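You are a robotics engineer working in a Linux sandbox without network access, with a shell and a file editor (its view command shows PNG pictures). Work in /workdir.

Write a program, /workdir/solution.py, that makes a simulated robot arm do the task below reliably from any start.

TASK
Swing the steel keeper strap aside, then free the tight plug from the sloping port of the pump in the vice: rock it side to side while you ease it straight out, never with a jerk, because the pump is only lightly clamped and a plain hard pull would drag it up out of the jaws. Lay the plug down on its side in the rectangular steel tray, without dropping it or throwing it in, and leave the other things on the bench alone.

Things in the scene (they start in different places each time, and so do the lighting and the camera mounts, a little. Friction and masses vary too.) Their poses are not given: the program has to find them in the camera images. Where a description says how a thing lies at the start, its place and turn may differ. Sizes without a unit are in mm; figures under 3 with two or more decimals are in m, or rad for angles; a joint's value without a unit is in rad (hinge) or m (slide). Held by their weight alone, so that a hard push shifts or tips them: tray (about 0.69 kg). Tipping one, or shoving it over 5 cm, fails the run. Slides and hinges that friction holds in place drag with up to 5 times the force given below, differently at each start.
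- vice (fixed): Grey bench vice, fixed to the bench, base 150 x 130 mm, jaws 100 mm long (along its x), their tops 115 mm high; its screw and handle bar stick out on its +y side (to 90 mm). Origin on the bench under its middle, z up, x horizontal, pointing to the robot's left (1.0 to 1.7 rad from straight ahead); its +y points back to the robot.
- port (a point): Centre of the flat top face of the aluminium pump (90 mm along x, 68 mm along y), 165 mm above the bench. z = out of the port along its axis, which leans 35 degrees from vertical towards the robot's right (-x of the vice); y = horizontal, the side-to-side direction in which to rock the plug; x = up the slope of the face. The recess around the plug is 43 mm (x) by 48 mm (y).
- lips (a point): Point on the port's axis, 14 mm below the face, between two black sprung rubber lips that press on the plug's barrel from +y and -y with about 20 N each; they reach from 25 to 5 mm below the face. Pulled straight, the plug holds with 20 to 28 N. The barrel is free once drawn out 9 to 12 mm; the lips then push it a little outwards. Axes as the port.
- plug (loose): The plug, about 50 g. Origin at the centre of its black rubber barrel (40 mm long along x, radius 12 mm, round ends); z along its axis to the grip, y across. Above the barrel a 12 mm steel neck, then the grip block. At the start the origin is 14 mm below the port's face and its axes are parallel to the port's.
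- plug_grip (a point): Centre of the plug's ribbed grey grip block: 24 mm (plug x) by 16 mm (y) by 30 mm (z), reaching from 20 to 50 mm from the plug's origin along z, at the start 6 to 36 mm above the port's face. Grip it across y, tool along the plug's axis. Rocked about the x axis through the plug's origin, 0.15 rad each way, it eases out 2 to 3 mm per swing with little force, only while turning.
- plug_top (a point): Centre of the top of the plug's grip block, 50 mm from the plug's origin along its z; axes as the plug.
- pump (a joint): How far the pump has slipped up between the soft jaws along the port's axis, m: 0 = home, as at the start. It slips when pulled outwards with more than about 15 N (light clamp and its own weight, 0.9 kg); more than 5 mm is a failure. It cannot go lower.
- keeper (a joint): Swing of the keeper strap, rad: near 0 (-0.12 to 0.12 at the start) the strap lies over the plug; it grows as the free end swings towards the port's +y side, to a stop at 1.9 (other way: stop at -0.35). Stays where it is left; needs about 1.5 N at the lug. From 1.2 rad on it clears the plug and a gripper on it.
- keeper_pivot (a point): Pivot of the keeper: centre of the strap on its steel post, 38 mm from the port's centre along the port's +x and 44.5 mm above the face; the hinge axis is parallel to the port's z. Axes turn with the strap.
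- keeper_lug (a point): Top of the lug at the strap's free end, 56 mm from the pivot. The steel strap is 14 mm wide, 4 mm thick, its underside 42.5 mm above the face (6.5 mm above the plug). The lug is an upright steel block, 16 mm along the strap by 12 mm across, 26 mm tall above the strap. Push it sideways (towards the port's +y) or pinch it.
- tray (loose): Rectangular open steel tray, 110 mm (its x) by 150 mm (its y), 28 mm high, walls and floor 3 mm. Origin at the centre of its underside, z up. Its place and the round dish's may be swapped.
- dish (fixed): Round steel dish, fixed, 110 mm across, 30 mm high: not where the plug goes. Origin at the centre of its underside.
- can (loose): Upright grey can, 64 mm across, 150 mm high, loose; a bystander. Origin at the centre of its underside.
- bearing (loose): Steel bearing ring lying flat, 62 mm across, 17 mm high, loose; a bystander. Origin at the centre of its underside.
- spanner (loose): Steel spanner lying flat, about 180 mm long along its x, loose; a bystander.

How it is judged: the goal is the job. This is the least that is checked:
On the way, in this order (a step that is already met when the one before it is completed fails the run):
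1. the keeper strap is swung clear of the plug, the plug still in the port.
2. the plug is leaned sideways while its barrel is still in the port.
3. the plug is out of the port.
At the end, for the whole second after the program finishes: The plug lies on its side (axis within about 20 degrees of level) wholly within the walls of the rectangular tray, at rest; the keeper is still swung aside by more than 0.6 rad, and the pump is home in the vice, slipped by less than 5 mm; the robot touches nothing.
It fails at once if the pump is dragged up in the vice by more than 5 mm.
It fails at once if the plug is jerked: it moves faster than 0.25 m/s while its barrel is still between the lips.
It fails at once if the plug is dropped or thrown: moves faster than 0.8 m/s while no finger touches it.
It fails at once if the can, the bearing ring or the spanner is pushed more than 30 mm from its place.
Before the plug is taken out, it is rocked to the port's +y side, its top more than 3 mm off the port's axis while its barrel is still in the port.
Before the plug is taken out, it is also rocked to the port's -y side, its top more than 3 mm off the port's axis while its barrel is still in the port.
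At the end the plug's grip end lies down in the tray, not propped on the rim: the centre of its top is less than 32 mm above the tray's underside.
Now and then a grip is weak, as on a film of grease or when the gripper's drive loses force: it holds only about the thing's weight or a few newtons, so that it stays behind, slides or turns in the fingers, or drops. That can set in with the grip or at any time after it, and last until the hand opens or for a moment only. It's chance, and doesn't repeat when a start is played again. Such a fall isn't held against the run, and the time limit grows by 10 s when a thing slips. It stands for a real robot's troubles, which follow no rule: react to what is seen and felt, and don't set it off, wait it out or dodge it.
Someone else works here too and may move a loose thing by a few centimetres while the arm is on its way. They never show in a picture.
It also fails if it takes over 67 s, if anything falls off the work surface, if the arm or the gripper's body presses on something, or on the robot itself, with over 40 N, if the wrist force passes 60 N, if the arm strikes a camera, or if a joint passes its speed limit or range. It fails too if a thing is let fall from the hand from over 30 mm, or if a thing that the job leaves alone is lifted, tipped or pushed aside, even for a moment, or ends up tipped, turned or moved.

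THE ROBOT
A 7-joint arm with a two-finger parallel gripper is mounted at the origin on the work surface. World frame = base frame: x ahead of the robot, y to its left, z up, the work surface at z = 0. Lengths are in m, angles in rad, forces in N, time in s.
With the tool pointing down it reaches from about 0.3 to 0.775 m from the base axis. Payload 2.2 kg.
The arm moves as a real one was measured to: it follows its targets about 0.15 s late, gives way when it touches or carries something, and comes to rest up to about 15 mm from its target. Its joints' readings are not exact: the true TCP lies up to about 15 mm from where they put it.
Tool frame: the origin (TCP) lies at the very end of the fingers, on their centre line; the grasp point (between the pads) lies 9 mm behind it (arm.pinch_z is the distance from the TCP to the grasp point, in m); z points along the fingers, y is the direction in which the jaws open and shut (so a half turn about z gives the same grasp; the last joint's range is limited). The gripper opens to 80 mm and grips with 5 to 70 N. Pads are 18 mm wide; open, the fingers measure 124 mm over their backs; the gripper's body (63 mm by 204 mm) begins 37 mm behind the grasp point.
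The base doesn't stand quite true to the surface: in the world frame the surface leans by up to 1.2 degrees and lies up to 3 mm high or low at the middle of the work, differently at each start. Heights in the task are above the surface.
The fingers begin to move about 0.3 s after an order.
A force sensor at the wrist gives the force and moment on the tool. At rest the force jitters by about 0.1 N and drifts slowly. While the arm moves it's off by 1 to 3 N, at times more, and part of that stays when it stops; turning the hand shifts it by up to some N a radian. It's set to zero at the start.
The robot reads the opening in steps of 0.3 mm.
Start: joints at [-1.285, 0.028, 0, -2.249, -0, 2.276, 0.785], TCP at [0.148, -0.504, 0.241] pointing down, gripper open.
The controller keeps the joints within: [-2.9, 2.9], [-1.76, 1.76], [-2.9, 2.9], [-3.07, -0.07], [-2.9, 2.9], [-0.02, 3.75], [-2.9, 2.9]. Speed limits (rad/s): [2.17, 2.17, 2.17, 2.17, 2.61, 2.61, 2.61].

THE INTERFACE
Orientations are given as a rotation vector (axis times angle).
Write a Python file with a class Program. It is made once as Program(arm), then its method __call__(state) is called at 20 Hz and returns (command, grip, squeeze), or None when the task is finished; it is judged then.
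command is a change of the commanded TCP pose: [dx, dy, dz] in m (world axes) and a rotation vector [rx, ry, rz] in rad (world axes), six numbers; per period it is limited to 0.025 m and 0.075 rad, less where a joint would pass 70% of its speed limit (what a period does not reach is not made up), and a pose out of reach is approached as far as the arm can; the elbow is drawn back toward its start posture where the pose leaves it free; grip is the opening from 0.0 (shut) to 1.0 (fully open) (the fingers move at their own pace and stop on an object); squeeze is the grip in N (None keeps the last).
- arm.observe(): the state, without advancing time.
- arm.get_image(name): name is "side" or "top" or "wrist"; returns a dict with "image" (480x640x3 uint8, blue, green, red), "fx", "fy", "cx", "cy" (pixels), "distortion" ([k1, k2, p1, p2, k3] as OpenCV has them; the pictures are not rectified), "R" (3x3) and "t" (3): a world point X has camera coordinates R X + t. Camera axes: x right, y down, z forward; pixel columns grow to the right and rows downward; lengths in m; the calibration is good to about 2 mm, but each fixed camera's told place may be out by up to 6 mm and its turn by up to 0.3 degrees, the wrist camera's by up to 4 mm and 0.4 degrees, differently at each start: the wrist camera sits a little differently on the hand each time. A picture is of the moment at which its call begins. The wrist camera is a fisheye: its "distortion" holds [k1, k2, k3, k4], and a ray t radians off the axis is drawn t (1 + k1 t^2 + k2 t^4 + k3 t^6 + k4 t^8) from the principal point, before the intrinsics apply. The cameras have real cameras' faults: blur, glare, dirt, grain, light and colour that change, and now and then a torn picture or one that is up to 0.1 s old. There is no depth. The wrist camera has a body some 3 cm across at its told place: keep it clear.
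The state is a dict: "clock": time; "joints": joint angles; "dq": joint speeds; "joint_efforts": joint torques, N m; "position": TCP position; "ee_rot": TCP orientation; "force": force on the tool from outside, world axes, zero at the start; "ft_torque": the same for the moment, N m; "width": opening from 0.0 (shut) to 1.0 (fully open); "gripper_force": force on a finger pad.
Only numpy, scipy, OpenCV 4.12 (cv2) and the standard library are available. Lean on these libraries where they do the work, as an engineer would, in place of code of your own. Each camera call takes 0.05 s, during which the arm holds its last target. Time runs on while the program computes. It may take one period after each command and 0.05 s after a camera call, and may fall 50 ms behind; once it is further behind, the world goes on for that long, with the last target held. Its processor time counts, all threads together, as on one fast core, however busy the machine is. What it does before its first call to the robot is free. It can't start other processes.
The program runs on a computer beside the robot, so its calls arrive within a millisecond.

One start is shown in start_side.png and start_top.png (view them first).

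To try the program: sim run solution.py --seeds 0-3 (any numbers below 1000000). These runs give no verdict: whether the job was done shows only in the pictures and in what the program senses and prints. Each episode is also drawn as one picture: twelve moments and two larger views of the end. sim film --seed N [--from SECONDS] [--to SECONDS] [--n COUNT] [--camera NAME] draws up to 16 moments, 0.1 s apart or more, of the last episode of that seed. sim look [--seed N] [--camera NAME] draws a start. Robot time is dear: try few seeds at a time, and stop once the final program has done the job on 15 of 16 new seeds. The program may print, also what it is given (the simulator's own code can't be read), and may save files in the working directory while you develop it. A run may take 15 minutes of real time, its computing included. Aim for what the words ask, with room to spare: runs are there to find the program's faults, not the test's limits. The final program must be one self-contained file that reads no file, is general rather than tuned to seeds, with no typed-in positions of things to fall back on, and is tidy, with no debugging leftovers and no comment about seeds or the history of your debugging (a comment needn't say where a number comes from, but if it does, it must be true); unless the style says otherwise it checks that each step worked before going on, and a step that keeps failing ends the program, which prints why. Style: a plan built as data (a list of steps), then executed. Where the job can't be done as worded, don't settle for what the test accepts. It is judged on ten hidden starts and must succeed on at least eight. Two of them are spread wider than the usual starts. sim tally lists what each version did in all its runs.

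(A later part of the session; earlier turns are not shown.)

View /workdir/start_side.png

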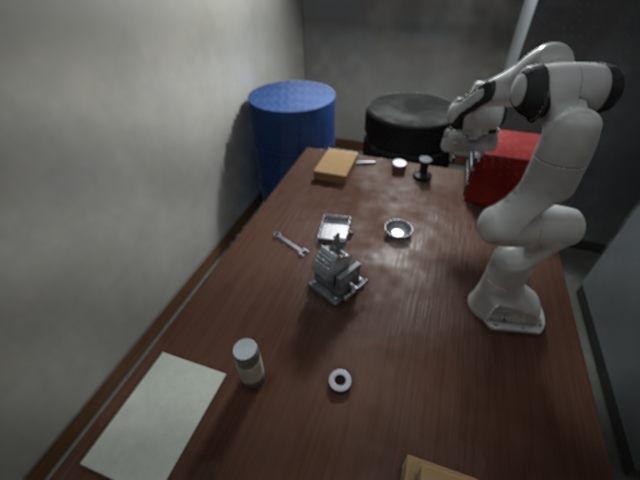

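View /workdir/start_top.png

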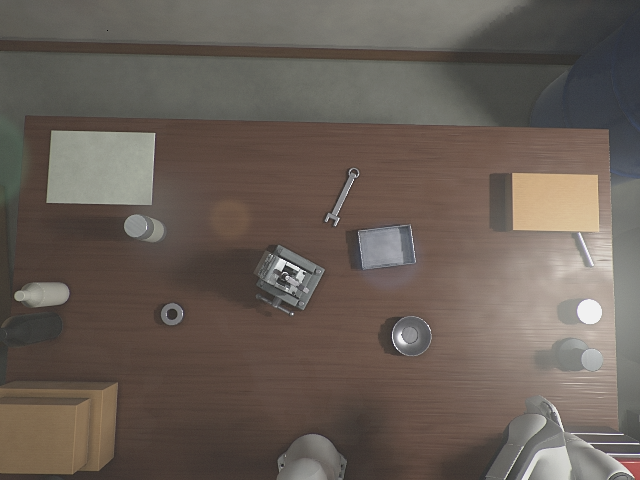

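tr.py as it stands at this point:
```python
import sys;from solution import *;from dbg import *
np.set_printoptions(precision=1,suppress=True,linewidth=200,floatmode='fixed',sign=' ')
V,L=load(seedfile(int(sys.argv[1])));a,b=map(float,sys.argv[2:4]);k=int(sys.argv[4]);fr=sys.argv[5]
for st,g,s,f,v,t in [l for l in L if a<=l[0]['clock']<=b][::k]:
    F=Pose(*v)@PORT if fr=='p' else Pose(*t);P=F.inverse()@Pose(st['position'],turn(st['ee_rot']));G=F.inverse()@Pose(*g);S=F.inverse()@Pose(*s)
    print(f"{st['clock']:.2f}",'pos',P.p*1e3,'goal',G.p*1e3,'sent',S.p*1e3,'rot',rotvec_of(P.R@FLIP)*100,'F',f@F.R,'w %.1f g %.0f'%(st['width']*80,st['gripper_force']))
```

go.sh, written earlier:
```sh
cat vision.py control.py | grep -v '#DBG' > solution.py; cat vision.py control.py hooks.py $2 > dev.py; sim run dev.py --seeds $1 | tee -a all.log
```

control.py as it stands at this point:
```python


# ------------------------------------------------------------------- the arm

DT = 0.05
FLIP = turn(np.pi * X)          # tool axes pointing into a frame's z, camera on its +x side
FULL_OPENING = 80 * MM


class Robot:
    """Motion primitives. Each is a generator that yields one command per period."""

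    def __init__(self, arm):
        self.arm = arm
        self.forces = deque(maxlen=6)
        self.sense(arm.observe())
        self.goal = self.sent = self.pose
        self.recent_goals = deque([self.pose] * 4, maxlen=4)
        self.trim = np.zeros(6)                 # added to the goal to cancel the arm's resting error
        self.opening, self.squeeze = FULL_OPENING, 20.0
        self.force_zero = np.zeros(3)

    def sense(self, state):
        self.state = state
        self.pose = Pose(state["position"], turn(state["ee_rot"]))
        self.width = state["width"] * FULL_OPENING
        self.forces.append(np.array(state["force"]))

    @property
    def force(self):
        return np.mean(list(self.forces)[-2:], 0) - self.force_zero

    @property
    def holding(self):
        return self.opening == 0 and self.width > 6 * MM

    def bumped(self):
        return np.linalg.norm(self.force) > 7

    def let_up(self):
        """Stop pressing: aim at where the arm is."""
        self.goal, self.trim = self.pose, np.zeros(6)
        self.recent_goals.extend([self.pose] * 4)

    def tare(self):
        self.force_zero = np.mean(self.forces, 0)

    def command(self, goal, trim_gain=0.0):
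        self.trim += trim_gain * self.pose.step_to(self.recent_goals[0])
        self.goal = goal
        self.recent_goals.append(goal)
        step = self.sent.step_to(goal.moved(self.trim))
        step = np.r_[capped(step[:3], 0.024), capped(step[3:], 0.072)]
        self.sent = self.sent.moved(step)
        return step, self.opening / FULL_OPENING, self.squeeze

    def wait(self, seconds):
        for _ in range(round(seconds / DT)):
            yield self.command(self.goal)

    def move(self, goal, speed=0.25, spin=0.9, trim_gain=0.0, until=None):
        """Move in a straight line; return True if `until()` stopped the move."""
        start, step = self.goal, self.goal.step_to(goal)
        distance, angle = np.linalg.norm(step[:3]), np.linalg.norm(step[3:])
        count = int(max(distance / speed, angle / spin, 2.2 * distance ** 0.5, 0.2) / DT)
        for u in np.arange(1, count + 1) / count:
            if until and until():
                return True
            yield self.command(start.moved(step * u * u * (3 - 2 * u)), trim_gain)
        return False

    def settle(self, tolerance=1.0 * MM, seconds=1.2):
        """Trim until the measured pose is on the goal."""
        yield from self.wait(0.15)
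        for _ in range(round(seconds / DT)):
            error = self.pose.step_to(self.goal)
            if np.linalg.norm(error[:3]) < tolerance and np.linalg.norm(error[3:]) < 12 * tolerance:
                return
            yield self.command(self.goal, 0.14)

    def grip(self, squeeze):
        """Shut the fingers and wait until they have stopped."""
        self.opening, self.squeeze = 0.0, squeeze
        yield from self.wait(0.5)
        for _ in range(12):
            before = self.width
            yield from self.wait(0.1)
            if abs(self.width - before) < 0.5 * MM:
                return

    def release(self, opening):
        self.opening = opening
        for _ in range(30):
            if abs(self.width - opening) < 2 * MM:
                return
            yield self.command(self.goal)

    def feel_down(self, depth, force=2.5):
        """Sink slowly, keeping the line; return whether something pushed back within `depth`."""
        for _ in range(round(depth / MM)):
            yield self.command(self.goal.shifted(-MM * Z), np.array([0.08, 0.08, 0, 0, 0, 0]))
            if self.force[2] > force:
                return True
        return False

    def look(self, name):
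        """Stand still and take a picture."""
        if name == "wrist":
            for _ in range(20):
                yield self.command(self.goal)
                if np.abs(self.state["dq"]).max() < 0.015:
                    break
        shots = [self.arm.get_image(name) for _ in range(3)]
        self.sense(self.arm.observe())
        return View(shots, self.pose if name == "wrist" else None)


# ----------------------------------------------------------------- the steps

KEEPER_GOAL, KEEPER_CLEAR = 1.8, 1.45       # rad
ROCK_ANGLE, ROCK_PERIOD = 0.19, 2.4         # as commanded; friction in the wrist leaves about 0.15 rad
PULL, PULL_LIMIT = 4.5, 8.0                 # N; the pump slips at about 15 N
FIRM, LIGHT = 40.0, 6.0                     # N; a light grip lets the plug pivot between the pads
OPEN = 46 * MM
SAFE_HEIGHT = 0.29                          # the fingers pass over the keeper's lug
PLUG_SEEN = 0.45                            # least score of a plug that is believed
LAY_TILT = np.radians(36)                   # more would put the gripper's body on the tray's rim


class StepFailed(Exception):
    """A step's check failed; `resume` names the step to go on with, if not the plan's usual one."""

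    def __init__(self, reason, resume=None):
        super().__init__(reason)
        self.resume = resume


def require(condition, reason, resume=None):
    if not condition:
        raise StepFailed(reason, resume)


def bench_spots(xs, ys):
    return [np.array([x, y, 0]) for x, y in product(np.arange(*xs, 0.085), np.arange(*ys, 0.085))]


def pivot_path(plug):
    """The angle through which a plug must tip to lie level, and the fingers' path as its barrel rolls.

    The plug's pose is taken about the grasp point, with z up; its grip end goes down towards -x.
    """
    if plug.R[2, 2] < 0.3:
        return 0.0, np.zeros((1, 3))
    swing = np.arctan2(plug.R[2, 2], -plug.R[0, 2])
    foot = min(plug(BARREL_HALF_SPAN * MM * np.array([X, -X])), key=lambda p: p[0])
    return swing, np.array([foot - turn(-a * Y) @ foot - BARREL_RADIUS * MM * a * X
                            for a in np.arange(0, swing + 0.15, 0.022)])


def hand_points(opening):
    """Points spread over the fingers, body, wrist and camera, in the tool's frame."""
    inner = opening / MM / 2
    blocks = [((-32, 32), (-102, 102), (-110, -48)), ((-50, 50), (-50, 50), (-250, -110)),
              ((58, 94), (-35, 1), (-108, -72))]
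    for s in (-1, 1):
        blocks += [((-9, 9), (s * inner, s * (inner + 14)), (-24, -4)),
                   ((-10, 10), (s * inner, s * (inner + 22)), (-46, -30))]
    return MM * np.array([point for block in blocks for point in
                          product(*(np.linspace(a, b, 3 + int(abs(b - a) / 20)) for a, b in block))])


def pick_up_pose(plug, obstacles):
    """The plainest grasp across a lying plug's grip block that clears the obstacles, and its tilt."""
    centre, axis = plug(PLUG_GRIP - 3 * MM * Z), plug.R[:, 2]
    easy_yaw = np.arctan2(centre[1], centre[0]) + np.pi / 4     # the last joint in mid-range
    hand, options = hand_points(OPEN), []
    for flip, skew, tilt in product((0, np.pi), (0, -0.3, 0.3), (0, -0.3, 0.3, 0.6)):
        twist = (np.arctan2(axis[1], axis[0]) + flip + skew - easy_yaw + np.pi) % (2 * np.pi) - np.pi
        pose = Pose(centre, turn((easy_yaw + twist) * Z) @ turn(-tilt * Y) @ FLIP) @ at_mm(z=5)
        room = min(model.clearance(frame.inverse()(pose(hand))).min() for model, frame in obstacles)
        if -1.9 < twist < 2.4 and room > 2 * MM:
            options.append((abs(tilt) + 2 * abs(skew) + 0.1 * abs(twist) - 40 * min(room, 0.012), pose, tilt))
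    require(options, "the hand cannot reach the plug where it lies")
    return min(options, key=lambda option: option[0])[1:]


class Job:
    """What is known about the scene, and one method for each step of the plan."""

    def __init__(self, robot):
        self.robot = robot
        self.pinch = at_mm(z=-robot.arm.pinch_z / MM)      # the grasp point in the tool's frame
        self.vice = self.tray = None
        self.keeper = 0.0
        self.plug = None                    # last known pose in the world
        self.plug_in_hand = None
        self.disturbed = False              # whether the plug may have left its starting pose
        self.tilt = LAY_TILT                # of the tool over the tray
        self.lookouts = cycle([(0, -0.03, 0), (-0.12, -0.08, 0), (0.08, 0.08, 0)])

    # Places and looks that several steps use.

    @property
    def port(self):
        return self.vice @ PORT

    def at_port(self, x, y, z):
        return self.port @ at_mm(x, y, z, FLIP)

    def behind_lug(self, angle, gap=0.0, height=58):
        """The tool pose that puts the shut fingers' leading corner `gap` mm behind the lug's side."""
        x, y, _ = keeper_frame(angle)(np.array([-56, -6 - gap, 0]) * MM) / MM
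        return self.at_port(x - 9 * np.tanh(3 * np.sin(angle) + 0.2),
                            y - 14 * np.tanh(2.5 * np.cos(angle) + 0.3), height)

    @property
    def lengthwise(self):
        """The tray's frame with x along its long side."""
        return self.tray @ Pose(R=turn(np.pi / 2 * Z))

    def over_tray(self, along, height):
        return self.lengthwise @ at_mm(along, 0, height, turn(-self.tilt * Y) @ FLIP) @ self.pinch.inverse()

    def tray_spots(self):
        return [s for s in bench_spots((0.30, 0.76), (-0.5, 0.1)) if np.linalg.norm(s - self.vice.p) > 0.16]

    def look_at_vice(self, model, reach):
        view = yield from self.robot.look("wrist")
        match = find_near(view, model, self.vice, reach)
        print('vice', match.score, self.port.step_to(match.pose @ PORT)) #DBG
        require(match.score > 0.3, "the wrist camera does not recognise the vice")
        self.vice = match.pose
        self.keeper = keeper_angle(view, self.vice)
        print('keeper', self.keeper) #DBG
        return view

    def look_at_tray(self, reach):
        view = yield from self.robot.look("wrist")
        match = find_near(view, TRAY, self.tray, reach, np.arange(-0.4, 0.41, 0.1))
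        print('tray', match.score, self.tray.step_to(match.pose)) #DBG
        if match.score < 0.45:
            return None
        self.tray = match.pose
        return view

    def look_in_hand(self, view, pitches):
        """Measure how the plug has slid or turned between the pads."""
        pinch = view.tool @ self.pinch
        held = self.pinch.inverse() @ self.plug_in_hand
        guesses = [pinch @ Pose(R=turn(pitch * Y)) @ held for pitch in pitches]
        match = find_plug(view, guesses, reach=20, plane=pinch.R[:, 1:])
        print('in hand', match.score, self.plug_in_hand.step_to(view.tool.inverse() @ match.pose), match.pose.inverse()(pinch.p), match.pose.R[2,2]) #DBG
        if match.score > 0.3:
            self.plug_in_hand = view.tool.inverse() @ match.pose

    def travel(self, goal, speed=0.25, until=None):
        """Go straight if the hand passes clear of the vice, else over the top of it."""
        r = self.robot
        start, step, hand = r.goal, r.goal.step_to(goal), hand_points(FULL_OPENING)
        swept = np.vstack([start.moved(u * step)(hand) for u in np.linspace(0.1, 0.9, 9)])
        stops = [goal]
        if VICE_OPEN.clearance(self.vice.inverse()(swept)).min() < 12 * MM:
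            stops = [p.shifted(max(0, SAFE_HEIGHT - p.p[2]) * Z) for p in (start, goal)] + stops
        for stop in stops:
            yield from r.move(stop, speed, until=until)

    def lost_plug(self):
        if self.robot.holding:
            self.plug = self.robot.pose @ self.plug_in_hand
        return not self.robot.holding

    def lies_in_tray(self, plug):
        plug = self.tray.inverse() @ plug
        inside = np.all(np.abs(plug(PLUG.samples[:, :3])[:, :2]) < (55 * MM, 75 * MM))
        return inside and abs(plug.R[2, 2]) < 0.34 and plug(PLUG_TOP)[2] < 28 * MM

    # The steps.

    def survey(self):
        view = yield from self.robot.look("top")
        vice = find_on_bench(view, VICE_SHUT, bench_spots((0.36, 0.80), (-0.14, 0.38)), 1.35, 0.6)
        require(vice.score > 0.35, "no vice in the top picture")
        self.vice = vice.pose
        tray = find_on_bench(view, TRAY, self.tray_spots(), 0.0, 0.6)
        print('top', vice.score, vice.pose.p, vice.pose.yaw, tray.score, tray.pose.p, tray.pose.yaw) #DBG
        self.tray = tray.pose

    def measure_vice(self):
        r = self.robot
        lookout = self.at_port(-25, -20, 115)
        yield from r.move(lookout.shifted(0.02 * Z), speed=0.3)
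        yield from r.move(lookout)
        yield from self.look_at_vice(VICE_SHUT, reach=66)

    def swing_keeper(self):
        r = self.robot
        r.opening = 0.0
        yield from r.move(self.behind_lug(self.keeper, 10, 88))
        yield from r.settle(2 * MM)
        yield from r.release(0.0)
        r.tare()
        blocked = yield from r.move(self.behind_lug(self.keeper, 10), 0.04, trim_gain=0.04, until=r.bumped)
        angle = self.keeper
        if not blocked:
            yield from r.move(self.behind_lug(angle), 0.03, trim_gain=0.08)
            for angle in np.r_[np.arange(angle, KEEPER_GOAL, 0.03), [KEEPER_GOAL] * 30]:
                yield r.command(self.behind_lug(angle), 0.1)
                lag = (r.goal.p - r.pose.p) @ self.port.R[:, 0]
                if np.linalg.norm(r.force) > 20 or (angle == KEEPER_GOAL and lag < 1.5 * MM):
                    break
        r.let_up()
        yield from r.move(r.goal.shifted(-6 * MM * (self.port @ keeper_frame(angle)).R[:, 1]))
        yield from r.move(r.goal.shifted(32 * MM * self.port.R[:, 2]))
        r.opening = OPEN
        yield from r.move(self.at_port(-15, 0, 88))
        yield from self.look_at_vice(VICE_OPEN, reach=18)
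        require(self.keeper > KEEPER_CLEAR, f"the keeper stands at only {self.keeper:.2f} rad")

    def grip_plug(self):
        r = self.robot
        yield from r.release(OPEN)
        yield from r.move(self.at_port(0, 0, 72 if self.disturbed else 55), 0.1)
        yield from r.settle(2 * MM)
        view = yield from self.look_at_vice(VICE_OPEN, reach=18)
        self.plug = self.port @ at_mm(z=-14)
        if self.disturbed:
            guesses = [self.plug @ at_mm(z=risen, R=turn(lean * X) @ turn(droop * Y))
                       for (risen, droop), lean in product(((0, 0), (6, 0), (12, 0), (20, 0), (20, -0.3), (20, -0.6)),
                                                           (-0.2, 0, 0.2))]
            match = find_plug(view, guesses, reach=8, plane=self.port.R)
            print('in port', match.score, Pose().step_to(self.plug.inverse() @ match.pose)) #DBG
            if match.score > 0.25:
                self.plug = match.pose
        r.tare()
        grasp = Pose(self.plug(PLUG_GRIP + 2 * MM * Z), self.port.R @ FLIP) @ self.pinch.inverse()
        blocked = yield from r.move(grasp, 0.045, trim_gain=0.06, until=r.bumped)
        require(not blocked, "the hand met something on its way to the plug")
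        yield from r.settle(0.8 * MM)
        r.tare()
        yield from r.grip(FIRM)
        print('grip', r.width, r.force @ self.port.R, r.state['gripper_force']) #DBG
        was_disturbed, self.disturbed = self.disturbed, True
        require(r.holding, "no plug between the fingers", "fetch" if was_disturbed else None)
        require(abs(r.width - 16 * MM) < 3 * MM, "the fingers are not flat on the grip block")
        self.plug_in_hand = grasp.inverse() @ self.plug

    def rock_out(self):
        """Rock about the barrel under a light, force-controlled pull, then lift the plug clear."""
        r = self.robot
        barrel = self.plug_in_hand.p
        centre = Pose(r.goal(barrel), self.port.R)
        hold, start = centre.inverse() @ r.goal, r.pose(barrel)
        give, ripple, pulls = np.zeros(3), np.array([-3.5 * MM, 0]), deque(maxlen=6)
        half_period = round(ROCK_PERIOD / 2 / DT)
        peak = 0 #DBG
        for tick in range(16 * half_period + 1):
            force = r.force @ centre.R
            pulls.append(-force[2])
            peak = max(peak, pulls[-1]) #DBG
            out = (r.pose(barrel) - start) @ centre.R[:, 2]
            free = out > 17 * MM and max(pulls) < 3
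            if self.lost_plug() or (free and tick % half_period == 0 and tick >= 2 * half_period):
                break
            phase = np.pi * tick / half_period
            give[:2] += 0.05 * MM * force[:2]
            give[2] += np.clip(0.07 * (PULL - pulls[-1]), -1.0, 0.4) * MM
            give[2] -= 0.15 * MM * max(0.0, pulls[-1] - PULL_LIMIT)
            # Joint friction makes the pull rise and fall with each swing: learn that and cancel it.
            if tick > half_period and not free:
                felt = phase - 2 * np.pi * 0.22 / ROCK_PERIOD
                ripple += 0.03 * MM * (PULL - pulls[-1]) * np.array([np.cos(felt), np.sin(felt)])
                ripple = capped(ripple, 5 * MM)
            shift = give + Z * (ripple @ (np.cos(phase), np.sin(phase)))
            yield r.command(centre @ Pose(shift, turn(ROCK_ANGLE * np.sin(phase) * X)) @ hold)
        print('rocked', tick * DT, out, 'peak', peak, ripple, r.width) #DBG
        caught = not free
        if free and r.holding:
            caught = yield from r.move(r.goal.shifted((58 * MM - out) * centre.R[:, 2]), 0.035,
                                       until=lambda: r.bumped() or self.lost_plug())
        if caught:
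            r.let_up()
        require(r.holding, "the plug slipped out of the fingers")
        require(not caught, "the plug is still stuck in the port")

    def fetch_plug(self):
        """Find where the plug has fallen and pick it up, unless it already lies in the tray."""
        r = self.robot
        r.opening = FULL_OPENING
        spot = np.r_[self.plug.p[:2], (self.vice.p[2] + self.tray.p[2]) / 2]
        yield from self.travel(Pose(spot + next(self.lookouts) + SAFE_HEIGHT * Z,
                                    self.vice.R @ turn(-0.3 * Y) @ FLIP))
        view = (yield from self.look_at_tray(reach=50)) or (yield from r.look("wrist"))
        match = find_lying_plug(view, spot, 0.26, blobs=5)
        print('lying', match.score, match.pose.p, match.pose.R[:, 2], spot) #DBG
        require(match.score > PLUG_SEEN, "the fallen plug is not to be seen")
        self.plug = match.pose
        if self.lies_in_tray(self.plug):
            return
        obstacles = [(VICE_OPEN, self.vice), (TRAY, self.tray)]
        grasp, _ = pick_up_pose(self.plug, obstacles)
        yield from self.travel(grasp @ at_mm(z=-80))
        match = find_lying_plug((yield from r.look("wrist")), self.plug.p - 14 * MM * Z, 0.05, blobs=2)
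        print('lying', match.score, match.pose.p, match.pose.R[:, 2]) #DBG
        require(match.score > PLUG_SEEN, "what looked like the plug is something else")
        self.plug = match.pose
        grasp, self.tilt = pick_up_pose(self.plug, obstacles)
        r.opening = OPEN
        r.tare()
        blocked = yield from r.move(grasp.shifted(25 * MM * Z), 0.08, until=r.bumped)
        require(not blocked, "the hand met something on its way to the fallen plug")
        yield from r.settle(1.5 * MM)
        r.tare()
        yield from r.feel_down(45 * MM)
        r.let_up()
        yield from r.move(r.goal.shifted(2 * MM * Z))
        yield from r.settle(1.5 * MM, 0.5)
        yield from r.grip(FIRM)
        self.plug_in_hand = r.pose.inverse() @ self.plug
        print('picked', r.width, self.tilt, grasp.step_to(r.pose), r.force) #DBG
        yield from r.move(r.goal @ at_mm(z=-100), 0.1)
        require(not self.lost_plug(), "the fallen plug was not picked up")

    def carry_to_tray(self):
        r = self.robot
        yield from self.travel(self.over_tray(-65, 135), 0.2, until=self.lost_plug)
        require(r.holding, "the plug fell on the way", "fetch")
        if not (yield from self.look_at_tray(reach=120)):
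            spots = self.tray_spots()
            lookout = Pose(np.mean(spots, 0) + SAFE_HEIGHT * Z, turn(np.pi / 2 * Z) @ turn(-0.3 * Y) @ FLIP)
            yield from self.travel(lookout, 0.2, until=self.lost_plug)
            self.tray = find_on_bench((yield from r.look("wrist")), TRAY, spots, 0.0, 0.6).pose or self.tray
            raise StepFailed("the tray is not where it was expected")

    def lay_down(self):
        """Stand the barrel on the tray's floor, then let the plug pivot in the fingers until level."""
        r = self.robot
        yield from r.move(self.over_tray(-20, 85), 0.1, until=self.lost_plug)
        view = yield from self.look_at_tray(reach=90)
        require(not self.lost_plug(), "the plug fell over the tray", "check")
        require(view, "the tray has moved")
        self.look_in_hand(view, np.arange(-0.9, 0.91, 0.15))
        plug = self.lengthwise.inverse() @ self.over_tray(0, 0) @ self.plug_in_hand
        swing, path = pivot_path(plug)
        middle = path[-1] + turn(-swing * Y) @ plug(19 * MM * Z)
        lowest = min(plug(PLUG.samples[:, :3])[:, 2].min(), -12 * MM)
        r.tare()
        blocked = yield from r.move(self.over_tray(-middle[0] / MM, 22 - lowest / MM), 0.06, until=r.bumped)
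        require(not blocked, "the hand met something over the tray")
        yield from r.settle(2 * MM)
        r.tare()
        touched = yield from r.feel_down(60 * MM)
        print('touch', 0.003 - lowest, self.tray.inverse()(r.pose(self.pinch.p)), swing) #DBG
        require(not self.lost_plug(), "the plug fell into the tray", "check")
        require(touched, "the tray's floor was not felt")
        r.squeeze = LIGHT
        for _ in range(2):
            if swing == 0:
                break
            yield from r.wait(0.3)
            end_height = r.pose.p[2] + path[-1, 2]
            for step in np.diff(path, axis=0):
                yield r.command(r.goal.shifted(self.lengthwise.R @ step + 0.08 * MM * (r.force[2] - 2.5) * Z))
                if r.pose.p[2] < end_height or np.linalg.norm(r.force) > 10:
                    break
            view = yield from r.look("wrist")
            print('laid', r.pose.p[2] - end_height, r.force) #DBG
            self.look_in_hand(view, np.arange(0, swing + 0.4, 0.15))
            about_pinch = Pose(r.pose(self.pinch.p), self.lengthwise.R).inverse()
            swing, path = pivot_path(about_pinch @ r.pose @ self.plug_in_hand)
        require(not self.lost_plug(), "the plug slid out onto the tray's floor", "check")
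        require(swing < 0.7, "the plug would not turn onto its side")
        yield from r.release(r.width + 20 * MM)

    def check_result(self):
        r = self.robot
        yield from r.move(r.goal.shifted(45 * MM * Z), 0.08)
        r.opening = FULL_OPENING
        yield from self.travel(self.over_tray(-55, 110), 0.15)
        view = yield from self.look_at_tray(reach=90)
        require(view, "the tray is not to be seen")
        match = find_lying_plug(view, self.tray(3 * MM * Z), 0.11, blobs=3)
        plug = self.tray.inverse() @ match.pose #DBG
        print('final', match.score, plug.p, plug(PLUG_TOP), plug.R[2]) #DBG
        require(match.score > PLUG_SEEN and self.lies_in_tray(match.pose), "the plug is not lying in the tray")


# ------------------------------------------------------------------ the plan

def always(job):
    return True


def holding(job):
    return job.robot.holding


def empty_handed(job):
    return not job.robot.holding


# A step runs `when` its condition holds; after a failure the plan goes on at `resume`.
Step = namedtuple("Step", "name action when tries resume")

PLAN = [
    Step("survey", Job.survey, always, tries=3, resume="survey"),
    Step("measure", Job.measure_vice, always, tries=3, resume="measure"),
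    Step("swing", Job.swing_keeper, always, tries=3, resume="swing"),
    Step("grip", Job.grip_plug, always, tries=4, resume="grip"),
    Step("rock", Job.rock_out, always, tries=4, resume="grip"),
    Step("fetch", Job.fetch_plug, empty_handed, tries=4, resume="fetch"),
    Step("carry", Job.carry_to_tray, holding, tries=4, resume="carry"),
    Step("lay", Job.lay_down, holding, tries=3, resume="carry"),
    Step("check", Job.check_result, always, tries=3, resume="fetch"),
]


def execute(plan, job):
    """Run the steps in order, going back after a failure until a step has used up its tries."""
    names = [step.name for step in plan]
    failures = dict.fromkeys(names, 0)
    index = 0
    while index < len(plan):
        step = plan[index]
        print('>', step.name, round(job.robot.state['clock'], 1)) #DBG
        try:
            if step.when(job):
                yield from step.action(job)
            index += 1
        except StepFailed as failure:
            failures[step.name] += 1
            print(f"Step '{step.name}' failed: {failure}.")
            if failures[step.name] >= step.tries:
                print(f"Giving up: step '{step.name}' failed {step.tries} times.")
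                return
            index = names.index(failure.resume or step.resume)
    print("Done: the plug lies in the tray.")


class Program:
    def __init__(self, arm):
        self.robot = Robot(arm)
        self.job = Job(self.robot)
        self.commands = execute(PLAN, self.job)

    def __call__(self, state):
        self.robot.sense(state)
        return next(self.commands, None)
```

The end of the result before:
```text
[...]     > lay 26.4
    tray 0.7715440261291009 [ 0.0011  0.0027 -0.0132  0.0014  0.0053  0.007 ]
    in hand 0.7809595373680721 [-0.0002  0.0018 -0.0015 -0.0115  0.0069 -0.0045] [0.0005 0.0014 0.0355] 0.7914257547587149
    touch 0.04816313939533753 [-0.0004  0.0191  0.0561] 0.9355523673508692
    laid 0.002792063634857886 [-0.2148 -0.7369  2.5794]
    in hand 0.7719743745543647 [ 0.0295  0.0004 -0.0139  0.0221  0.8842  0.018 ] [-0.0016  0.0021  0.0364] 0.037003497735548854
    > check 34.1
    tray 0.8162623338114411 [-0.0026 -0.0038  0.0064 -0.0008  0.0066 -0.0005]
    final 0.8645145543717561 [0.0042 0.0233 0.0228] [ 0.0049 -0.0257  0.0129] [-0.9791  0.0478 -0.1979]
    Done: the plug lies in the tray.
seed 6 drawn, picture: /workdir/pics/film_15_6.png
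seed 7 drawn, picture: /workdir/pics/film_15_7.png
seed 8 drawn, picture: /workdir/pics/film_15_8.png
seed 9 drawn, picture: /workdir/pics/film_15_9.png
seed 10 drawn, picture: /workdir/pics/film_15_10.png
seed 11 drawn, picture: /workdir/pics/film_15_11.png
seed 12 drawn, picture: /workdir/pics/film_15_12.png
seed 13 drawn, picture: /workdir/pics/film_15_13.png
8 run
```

```bash
cd /workdir; python3 tr.py 11 35.6 38.4 3 t; python3 - <<'E'
c=open('control.py').read()
c=c.replace('np.radians(36)','np.radians(30)')
c=c.replace('''                if r.pose.p[2] < end_height or np.linalg.norm(r.force) > 10:
''','''                to_go = r.pose.p[2] - end_height
                if to_go < 1.5 * MM or np.linalg.norm(r.force) > (4.5 if to_go < 8 * MM else 10):
''')
open('control.py','w').write(c)
E
cat > inject.py <<'E'

# development only: loosen the fingers once, at a moment picked from the vice's position
_P2=Program;_now=['',0]
def _wrap(st):
    def f(job):
        _now[:]=st.name,job.robot.state['clock']
        return st.action(job)
    return st._replace(action=f)
PLAN[:]=[_wrap(s) for s in PLAN]
class Program(_P2):
    t0=None
    def __call__(s,st):
        out=super().__call__(st)
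        name,delay,dur=CASE
        if s.t0 is None and _now[0]==name:
            high=(s.job.port.inverse()(s.robot.pose.p))[2]*1e3
            if (delay>=0 and st['clock']-_now[1]>delay) or (delay<0 and high>-delay): s.t0=st['clock'];print('INJECT',CASE,s.t0,s.robot.pose.p)
        if out and s.t0 and st['clock']<s.t0+dur and out[1]==0: out=(out[0],(18 if dur>2 else 27)/80,out[2])
        return out
E
cat > inj.sh <<'E'
(cat inject.py; echo "CASE=$2") > inj_case.py; bash go.sh $1 inj_case.py | awk '/^seed|peaks/{print;next} /INJECT/{p=1} p'
E
bash inj.sh 14 "('rock',2.0,6)"; bash inj.sh 15 "('rock',-45,1)"; bash inj.sh 16 "('carry',1.0,1)";  bash inj.sh 17 "('lay',0.3,1)"
```

```text
35.61 pos [  1.3   3.0  24.5] goal [ 0.0 -0.4 16.8] sent [ 1.8 -1.4 20.7] rot [ 45.3 -49.3 150.5] F [-0.2  1.0  2.0] w 15.9 g 6
35.76 pos [  1.5   1.1  22.4] goal [ 0.0 -2.3 14.7] sent [ 1.8 -3.2 18.6] rot [ 45.3 -49.3 150.5] F [-0.1  0.8  2.4] w 15.9 g 6
35.91 pos [ 1.6 -0.9 20.3] goal [ 0.0 -4.0 12.6] sent [ 1.8 -5.0 16.5] rot [ 45.3 -49.4 150.5] F [ 0.1  0.7  2.5] w 15.9 g 6
36.06 pos [ 1.7 -2.7 18.1] goal [ 0.0 -5.6 10.3] sent [ 1.8 -6.6 14.2] rot [ 45.3 -49.4 150.5] F [ 0.2  0.5  2.1] w 15.9 g 6
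36.21 pos [ 1.8 -4.3 15.9] goal [ 0.0 -7.1  8.0] sent [ 1.8 -8.0 11.9] rot [ 45.3 -49.4 150.4] F [-0.0  0.5  2.1] w 15.9 g 6
36.36 pos [ 1.9 -5.8 13.6] goal [ 0.0 -8.4  5.6] sent [ 1.8 -9.3  9.5] rot [ 45.4 -49.4 150.4] F [ 0.1  0.8  2.1] w 15.9 g 6
36.51 pos [ 1.9 -6.3 12.6] goal [ 0.0 -9.5  3.6] sent [  1.8 -10.5   7.5] rot [ 45.8 -49.6 150.4] F [-0.4  1.9  4.2] w 15.9 g 7
36.66 pos [ 1.9 -6.4 12.3] goal [  0.0 -10.5   1.8] sent [  1.8 -11.5   5.8] rot [ 46.3 -49.9 150.5] F [-0.7  2.5  5.5] w 15.9 g 8
36.81 pos [ 1.9 -6.4 12.2] goal [  0.0 -10.5   1.8] sent [  1.8 -11.5   5.8] rot [ 46.7 -50.2 150.5] F [-0.9  3.1  6.9] w 15.9 g 8
36.96 pos [ 2.0 -6.8 12.1] goal [  0.0 -10.5   1.8] sent [  1.8 -11.5   5.8] rot [ 46.8 -50.3 150.5] F [-1.0  3.0  7.0] w 15.9 g 9
37.26 pos [ 2.2 -7.2 12.1] goal [  0.0 -10.5   1.8] sent [  1.8 -11.5   5.8] rot [ 46.8 -50.3 150.6] F [-1.0  3.1  7.0] w 15.9 g 9
37.41 pos [ 2.2 -7.1 12.1] goal [  0.0 -10.5   1.8] sent [  1.8 -11.5   5.8] rot [ 46.8 -50.3 150.6] F [-1.0  3.1  7.1] w 15.9 g 9
37.56 pos [ 2.4 -7.1 12.1] goal [  0.0 -10.5   1.8] sent [  1.8 -11.5   5.8] rot [ 46.7 -50.4 150.6] F [ 0.5  2.5  6.2] w 18.1 g 3
37.71 pos [ 4.4 -7.9 12.3] goal [  0.0 -10.5   1.8] sent [  1.8 -11.5   5.8] rot [ 46.3 -50.6 150.7] F [ 2.8  1.0  5.7] w 31.5 g 3
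37.86 pos [ 4.9 -8.5 12.5] goal [  0.0 -10.5  10.1] sent [  1.8 -11.5  14.0] rot [ 46.0 -50.6 150.8] F [ 2.4  1.4  6.1] w 35.6 g 3
38.01 pos [ 5.4 -8.9 13.1] goal [  0.0 -10.5  27.4] sent [  1.8 -11.5  31.3] rot [ 45.9 -50.7 150.8] F [ 1.1  2.1  3.1] w 35.9 g 1
38.16 pos [  5.8 -12.4  17.7] goal [ -0.0 -10.6  42.9] sent [  1.8 -11.5  46.8] rot [ 45.1 -50.3 150.9] F [-0.3  0.3 -1.0] w 35.9 g 0
38.31 pos [  6.9 -15.7  35.1] goal [ -0.0 -11.5  48.1] sent [  1.8 -12.4  52.1] rot [ 44.6 -50.5 151.0] F [-0.0  0.3 -0.0] w 35.9 g 0
seed 14: ran (38.46 s, 3.46 s of it while the program computed)
  peaks (forces smoothed over 0.04 s; joint_speed as a share of its limit): {'wrist_N': 6.7, 'joint_speed': 0.63}
    INJECT ('rock', 2.0, 6) 18.6333 [0.6787 0.0679 0.1812]
    rocked 6.0 0.020508692031102154 peak 5.95341292068013 [-0.0034 -0.0005] 0.018126708074534165
    > fetch 23.6
    > carry 23.6
    Step 'carry' failed: the plug fell on the way.
    > fetch 25.1
    tray 0.94464873541533 [-0.0056 -0.017   0.0053  0.0073  0.0014 -0.0007]
    lying 0.5081701214148175 [ 0.6324 -0.173   0.0213] [ 0.9604 -0.2246 -0.1646] [ 0.6388 -0.2364  0.0013]
    lying 0.40477504671281017 [ 0.6513 -0.1694  0.0269] [-0.9893  0.0167 -0.145 ]
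    Step 'fetch' failed: what looked like the plug is something else.
    > fetch 30.1
    tray 0.9049037327690648 [-0.0042  0.0005  0.008  -0.0075 -0.0048  0.0052]
    lying 0.5066804725563916 [ 0.6278 -0.1733  0.0236] [ 0.9625 -0.2166 -0.1633] [ 0.6324 -0.173   0.0039]
    Step 'fetch' failed: the hand cannot reach the plug where it lies.
    > fetch 32.8
    tray 0.620064123262406 [ 0.0064  0.0043  0.009  -0.0007 -0.0012 -0.0026]
    lying 0.6573542079172051 [0.6484 0.0543 0.0204] [-0.4894  0.8683 -0.0807] [ 0.6278 -0.1733  0.0079]
    Step 'fetch' failed: the hand cannot reach the plug where it lies.
    > fetch 35.0
    tray 0.8057188411880654 [-0.0029 -0.005  -0.012  -0.0001 -0.0008 -0.0016]
    lying 0.6477308855460032 [0.6116 0.0453 0.0325] [ 0.027  -0.9876 -0.1547] [0.6484 0.0543 0.0125]
    Step 'fetch' failed: the hand cannot reach the plug where it lies.
    Giving up: step 'fetch' failed 4 times.
seed 14 drawn, picture: /workdir/pics/film_16_14.png
1 run
seed 15: stopped at 33.47 s: the program stopped with an error, or used up its computing time (33.47 s, 2.47 s of it while the program computed)
  peaks (forces smoothed over 0.04 s; joint_speed as a share of its limit): {'wrist_N': 12.0, 'joint_speed': 0.68}
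    INJECT ('rock', -45, 1) 25.4333 [0.4984 0.1085 0.2098]
    > fetch 25.9
    > carry 25.9
    Step 'carry' failed: the plug fell on the way.
    > fetch 27.0
    tray 0.9151400913559755 [-0.0076 -0.0081  0.0011  0.0001  0.0005 -0.0039]
    lying 0.6232404156851219 [ 0.3883 -0.0313  0.0141] [-0.8579 -0.5066 -0.0861] [ 0.4423 -0.0752  0.0022]
    Step 'fetch' failed: the hand cannot reach the plug where it lies.
    > fetch 28.4
    tray 0.9513431716250436 [-0.0015 -0.0019 -0.0035 -0.0056  0.0039 -0.0038]
    lying 0.6271439127302715 [0.4349 0.1529 0.0213] [ 0.3026  0.9398 -0.1586] [ 0.3883 -0.0313  0.0028]
    Step 'fetch' failed: the hand cannot reach the plug where it lies.
    > fetch 30.2
seed 15 drawn, picture: /workdir/pics/film_17_15.png
1 run
seed 16: ran (53.75 s, 4.0 s of it while the program computed)
  peaks (forces smoothed over 0.04 s; joint_speed as a share of its limit): {'wrist_N': 11.34, 'joint_speed': 0.43}; upsets: ['tray was moved 20 mm at 2.6 s']
    INJECT ('carry', 1.0, 1) 28.2417 [0.4473 0.0541 0.2009]
    tray 0.7688840159906006 [ 0.0199 -0.0064  0.0084 -0.0089  0.0068 -0.0065]
    > lay 30.9
    > check 30.9
    tray 0.8269442805568024 [-0.0003 -0.0004  0.0004 -0.0074  0.0064  0.0003]
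    final 0.5367332033934008 [-0.0649 -0.0705  0.0209] [-0.0587 -0.1194  0.0126] [-0.986   0.0212 -0.1653]
    Step 'check' failed: the plug is not lying in the tray.
    > fetch 33.5
    tray 0.908835597652635 [-0.0021 -0.0004  0.01   -0.0024  0.0011 -0.0103]
    lying 0.6894656275541505 [ 0.3855 -0.1067  0.0184] [-0.0774 -0.9919 -0.1003] [ 0.4023 -0.291   0.0069]
    lying 0.5922201040522416 [ 0.3905 -0.1036  0.0178] [-0.0287 -0.9841 -0.1756]
    picked 0.023532919254658387 0 [ 0.0002 -0.0001  0.0018 -0.0025  0.0046  0.0028] [-0.0562 -0.1068  0.11  ]
    > carry 43.8
    tray 0.7813386736946695 [ 0.0057  0.004  -0.0085 -0.0018 -0.0046  0.0032]
    > lay 45.3
    tray 0.7054718406731171 [ 0.0004 -0.002   0.0007  0.0001 -0.0004 -0.0008]
    in hand 0.8147745758919394 [ 0.0023 -0.0007 -0.0036  0.0055  0.0109 -0.0387] [-0.0002  0.0027  0.034 ] -0.1876286662117158
    touch 0.016985395460628504 [ 0.0004 -0.0147  0.0115] 0.0
    > check 50.5
    tray 0.818676035744328 [ 0.0097 -0.0006 -0.0004 -0.0017 -0.0021  0.0318]
    final 0.6943192954415587 [-0.0006  0.0177  0.0154] [-0.002  -0.0321  0.0103] [ 0.015   0.9948 -0.1011]
    Done: the plug lies in the tray.
seed 16 drawn, picture: /workdir/pics/film_18_16.png
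1 run
seed 17: ran (45.93 s, 4.73 s of it while the program computed)
  peaks (forces smoothed over 0.04 s; joint_speed as a share of its limit): {'wrist_N': 7.68, 'joint_speed': 0.42}
    INJECT ('lay', 0.3, 1) 28.6167 [ 0.5845 -0.3844  0.1276]
    tray 0.7898003419355561 [ 0.0043 -0.0049  0.0133  0.0019  0.0055  0.013 ]
    Step 'lay' failed: the plug fell over the tray.
    > check 30.4
    tray 0.7909404808177463 [-0.0006 -0.001  -0.0007 -0.0008  0.0032  0.0036]
    final 0.5223406058334193 [-0.0549 -0.0675  0.0226] [-0.0575 -0.1167  0.0139] [-0.9835 -0.0508 -0.1739]
    Step 'check' failed: the plug is not lying in the tray.
    > fetch 32.2
    tray 0.8998141734818287 [-0.0027 -0.0006  0.0077  0.0002 -0.0041 -0.0079]
    lying 0.679665580109978 [ 0.5534 -0.3689  0.0185] [-0.161  -0.9839 -0.0772] [ 0.5816 -0.3465  0.0061]
    Step 'fetch' failed: the hand cannot reach the plug where it lies.
    > fetch 34.1
    tray 0.8877924220565669 [ 0.0002 -0.0036 -0.0095 -0.0026 -0.0005  0.0013]
    lying 0.6830413528067236 [ 0.5513 -0.3711  0.0217] [-0.2347 -0.9698 -0.067 ] [ 0.5534 -0.3689  0.01  ]
    lying 0.5918673978610012 [ 0.5596 -0.3661  0.0195] [-0.2348 -0.9669 -0.0998]
    Step 'fetch' failed: the hand cannot reach the plug where it lies.
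    > fetch 38.0
    tray 0.8448043360145056 [ 0.0009  0.0029  0.0044 -0.0047  0.0011 -0.0015]
    lying 0.6653791172138457 [ 0.5537 -0.3681  0.0181] [-0.2178 -0.9731 -0.0752] [ 0.5596 -0.3661  0.0052]
    lying 0.5970684000929914 [ 0.5608 -0.3665  0.0164] [-0.2714 -0.9553 -0.117 ]
    Step 'fetch' failed: the hand cannot reach the plug where it lies.
    > fetch 41.9
    tray 0.8719024673524806 [-0.0042 -0.0013 -0.003  -0.0006  0.007   0.0028]
    lying 0.6858647990713594 [ 0.554  -0.3688  0.0197] [-0.1265 -0.9888 -0.0794] [ 0.5608 -0.3665  0.0074]
    Step 'fetch' failed: the hand cannot reach the plug where it lies.
    Giving up: step 'fetch' failed 4 times.
seed 17 drawn, picture: /workdir/pics/film_19_17.png
1 run
```

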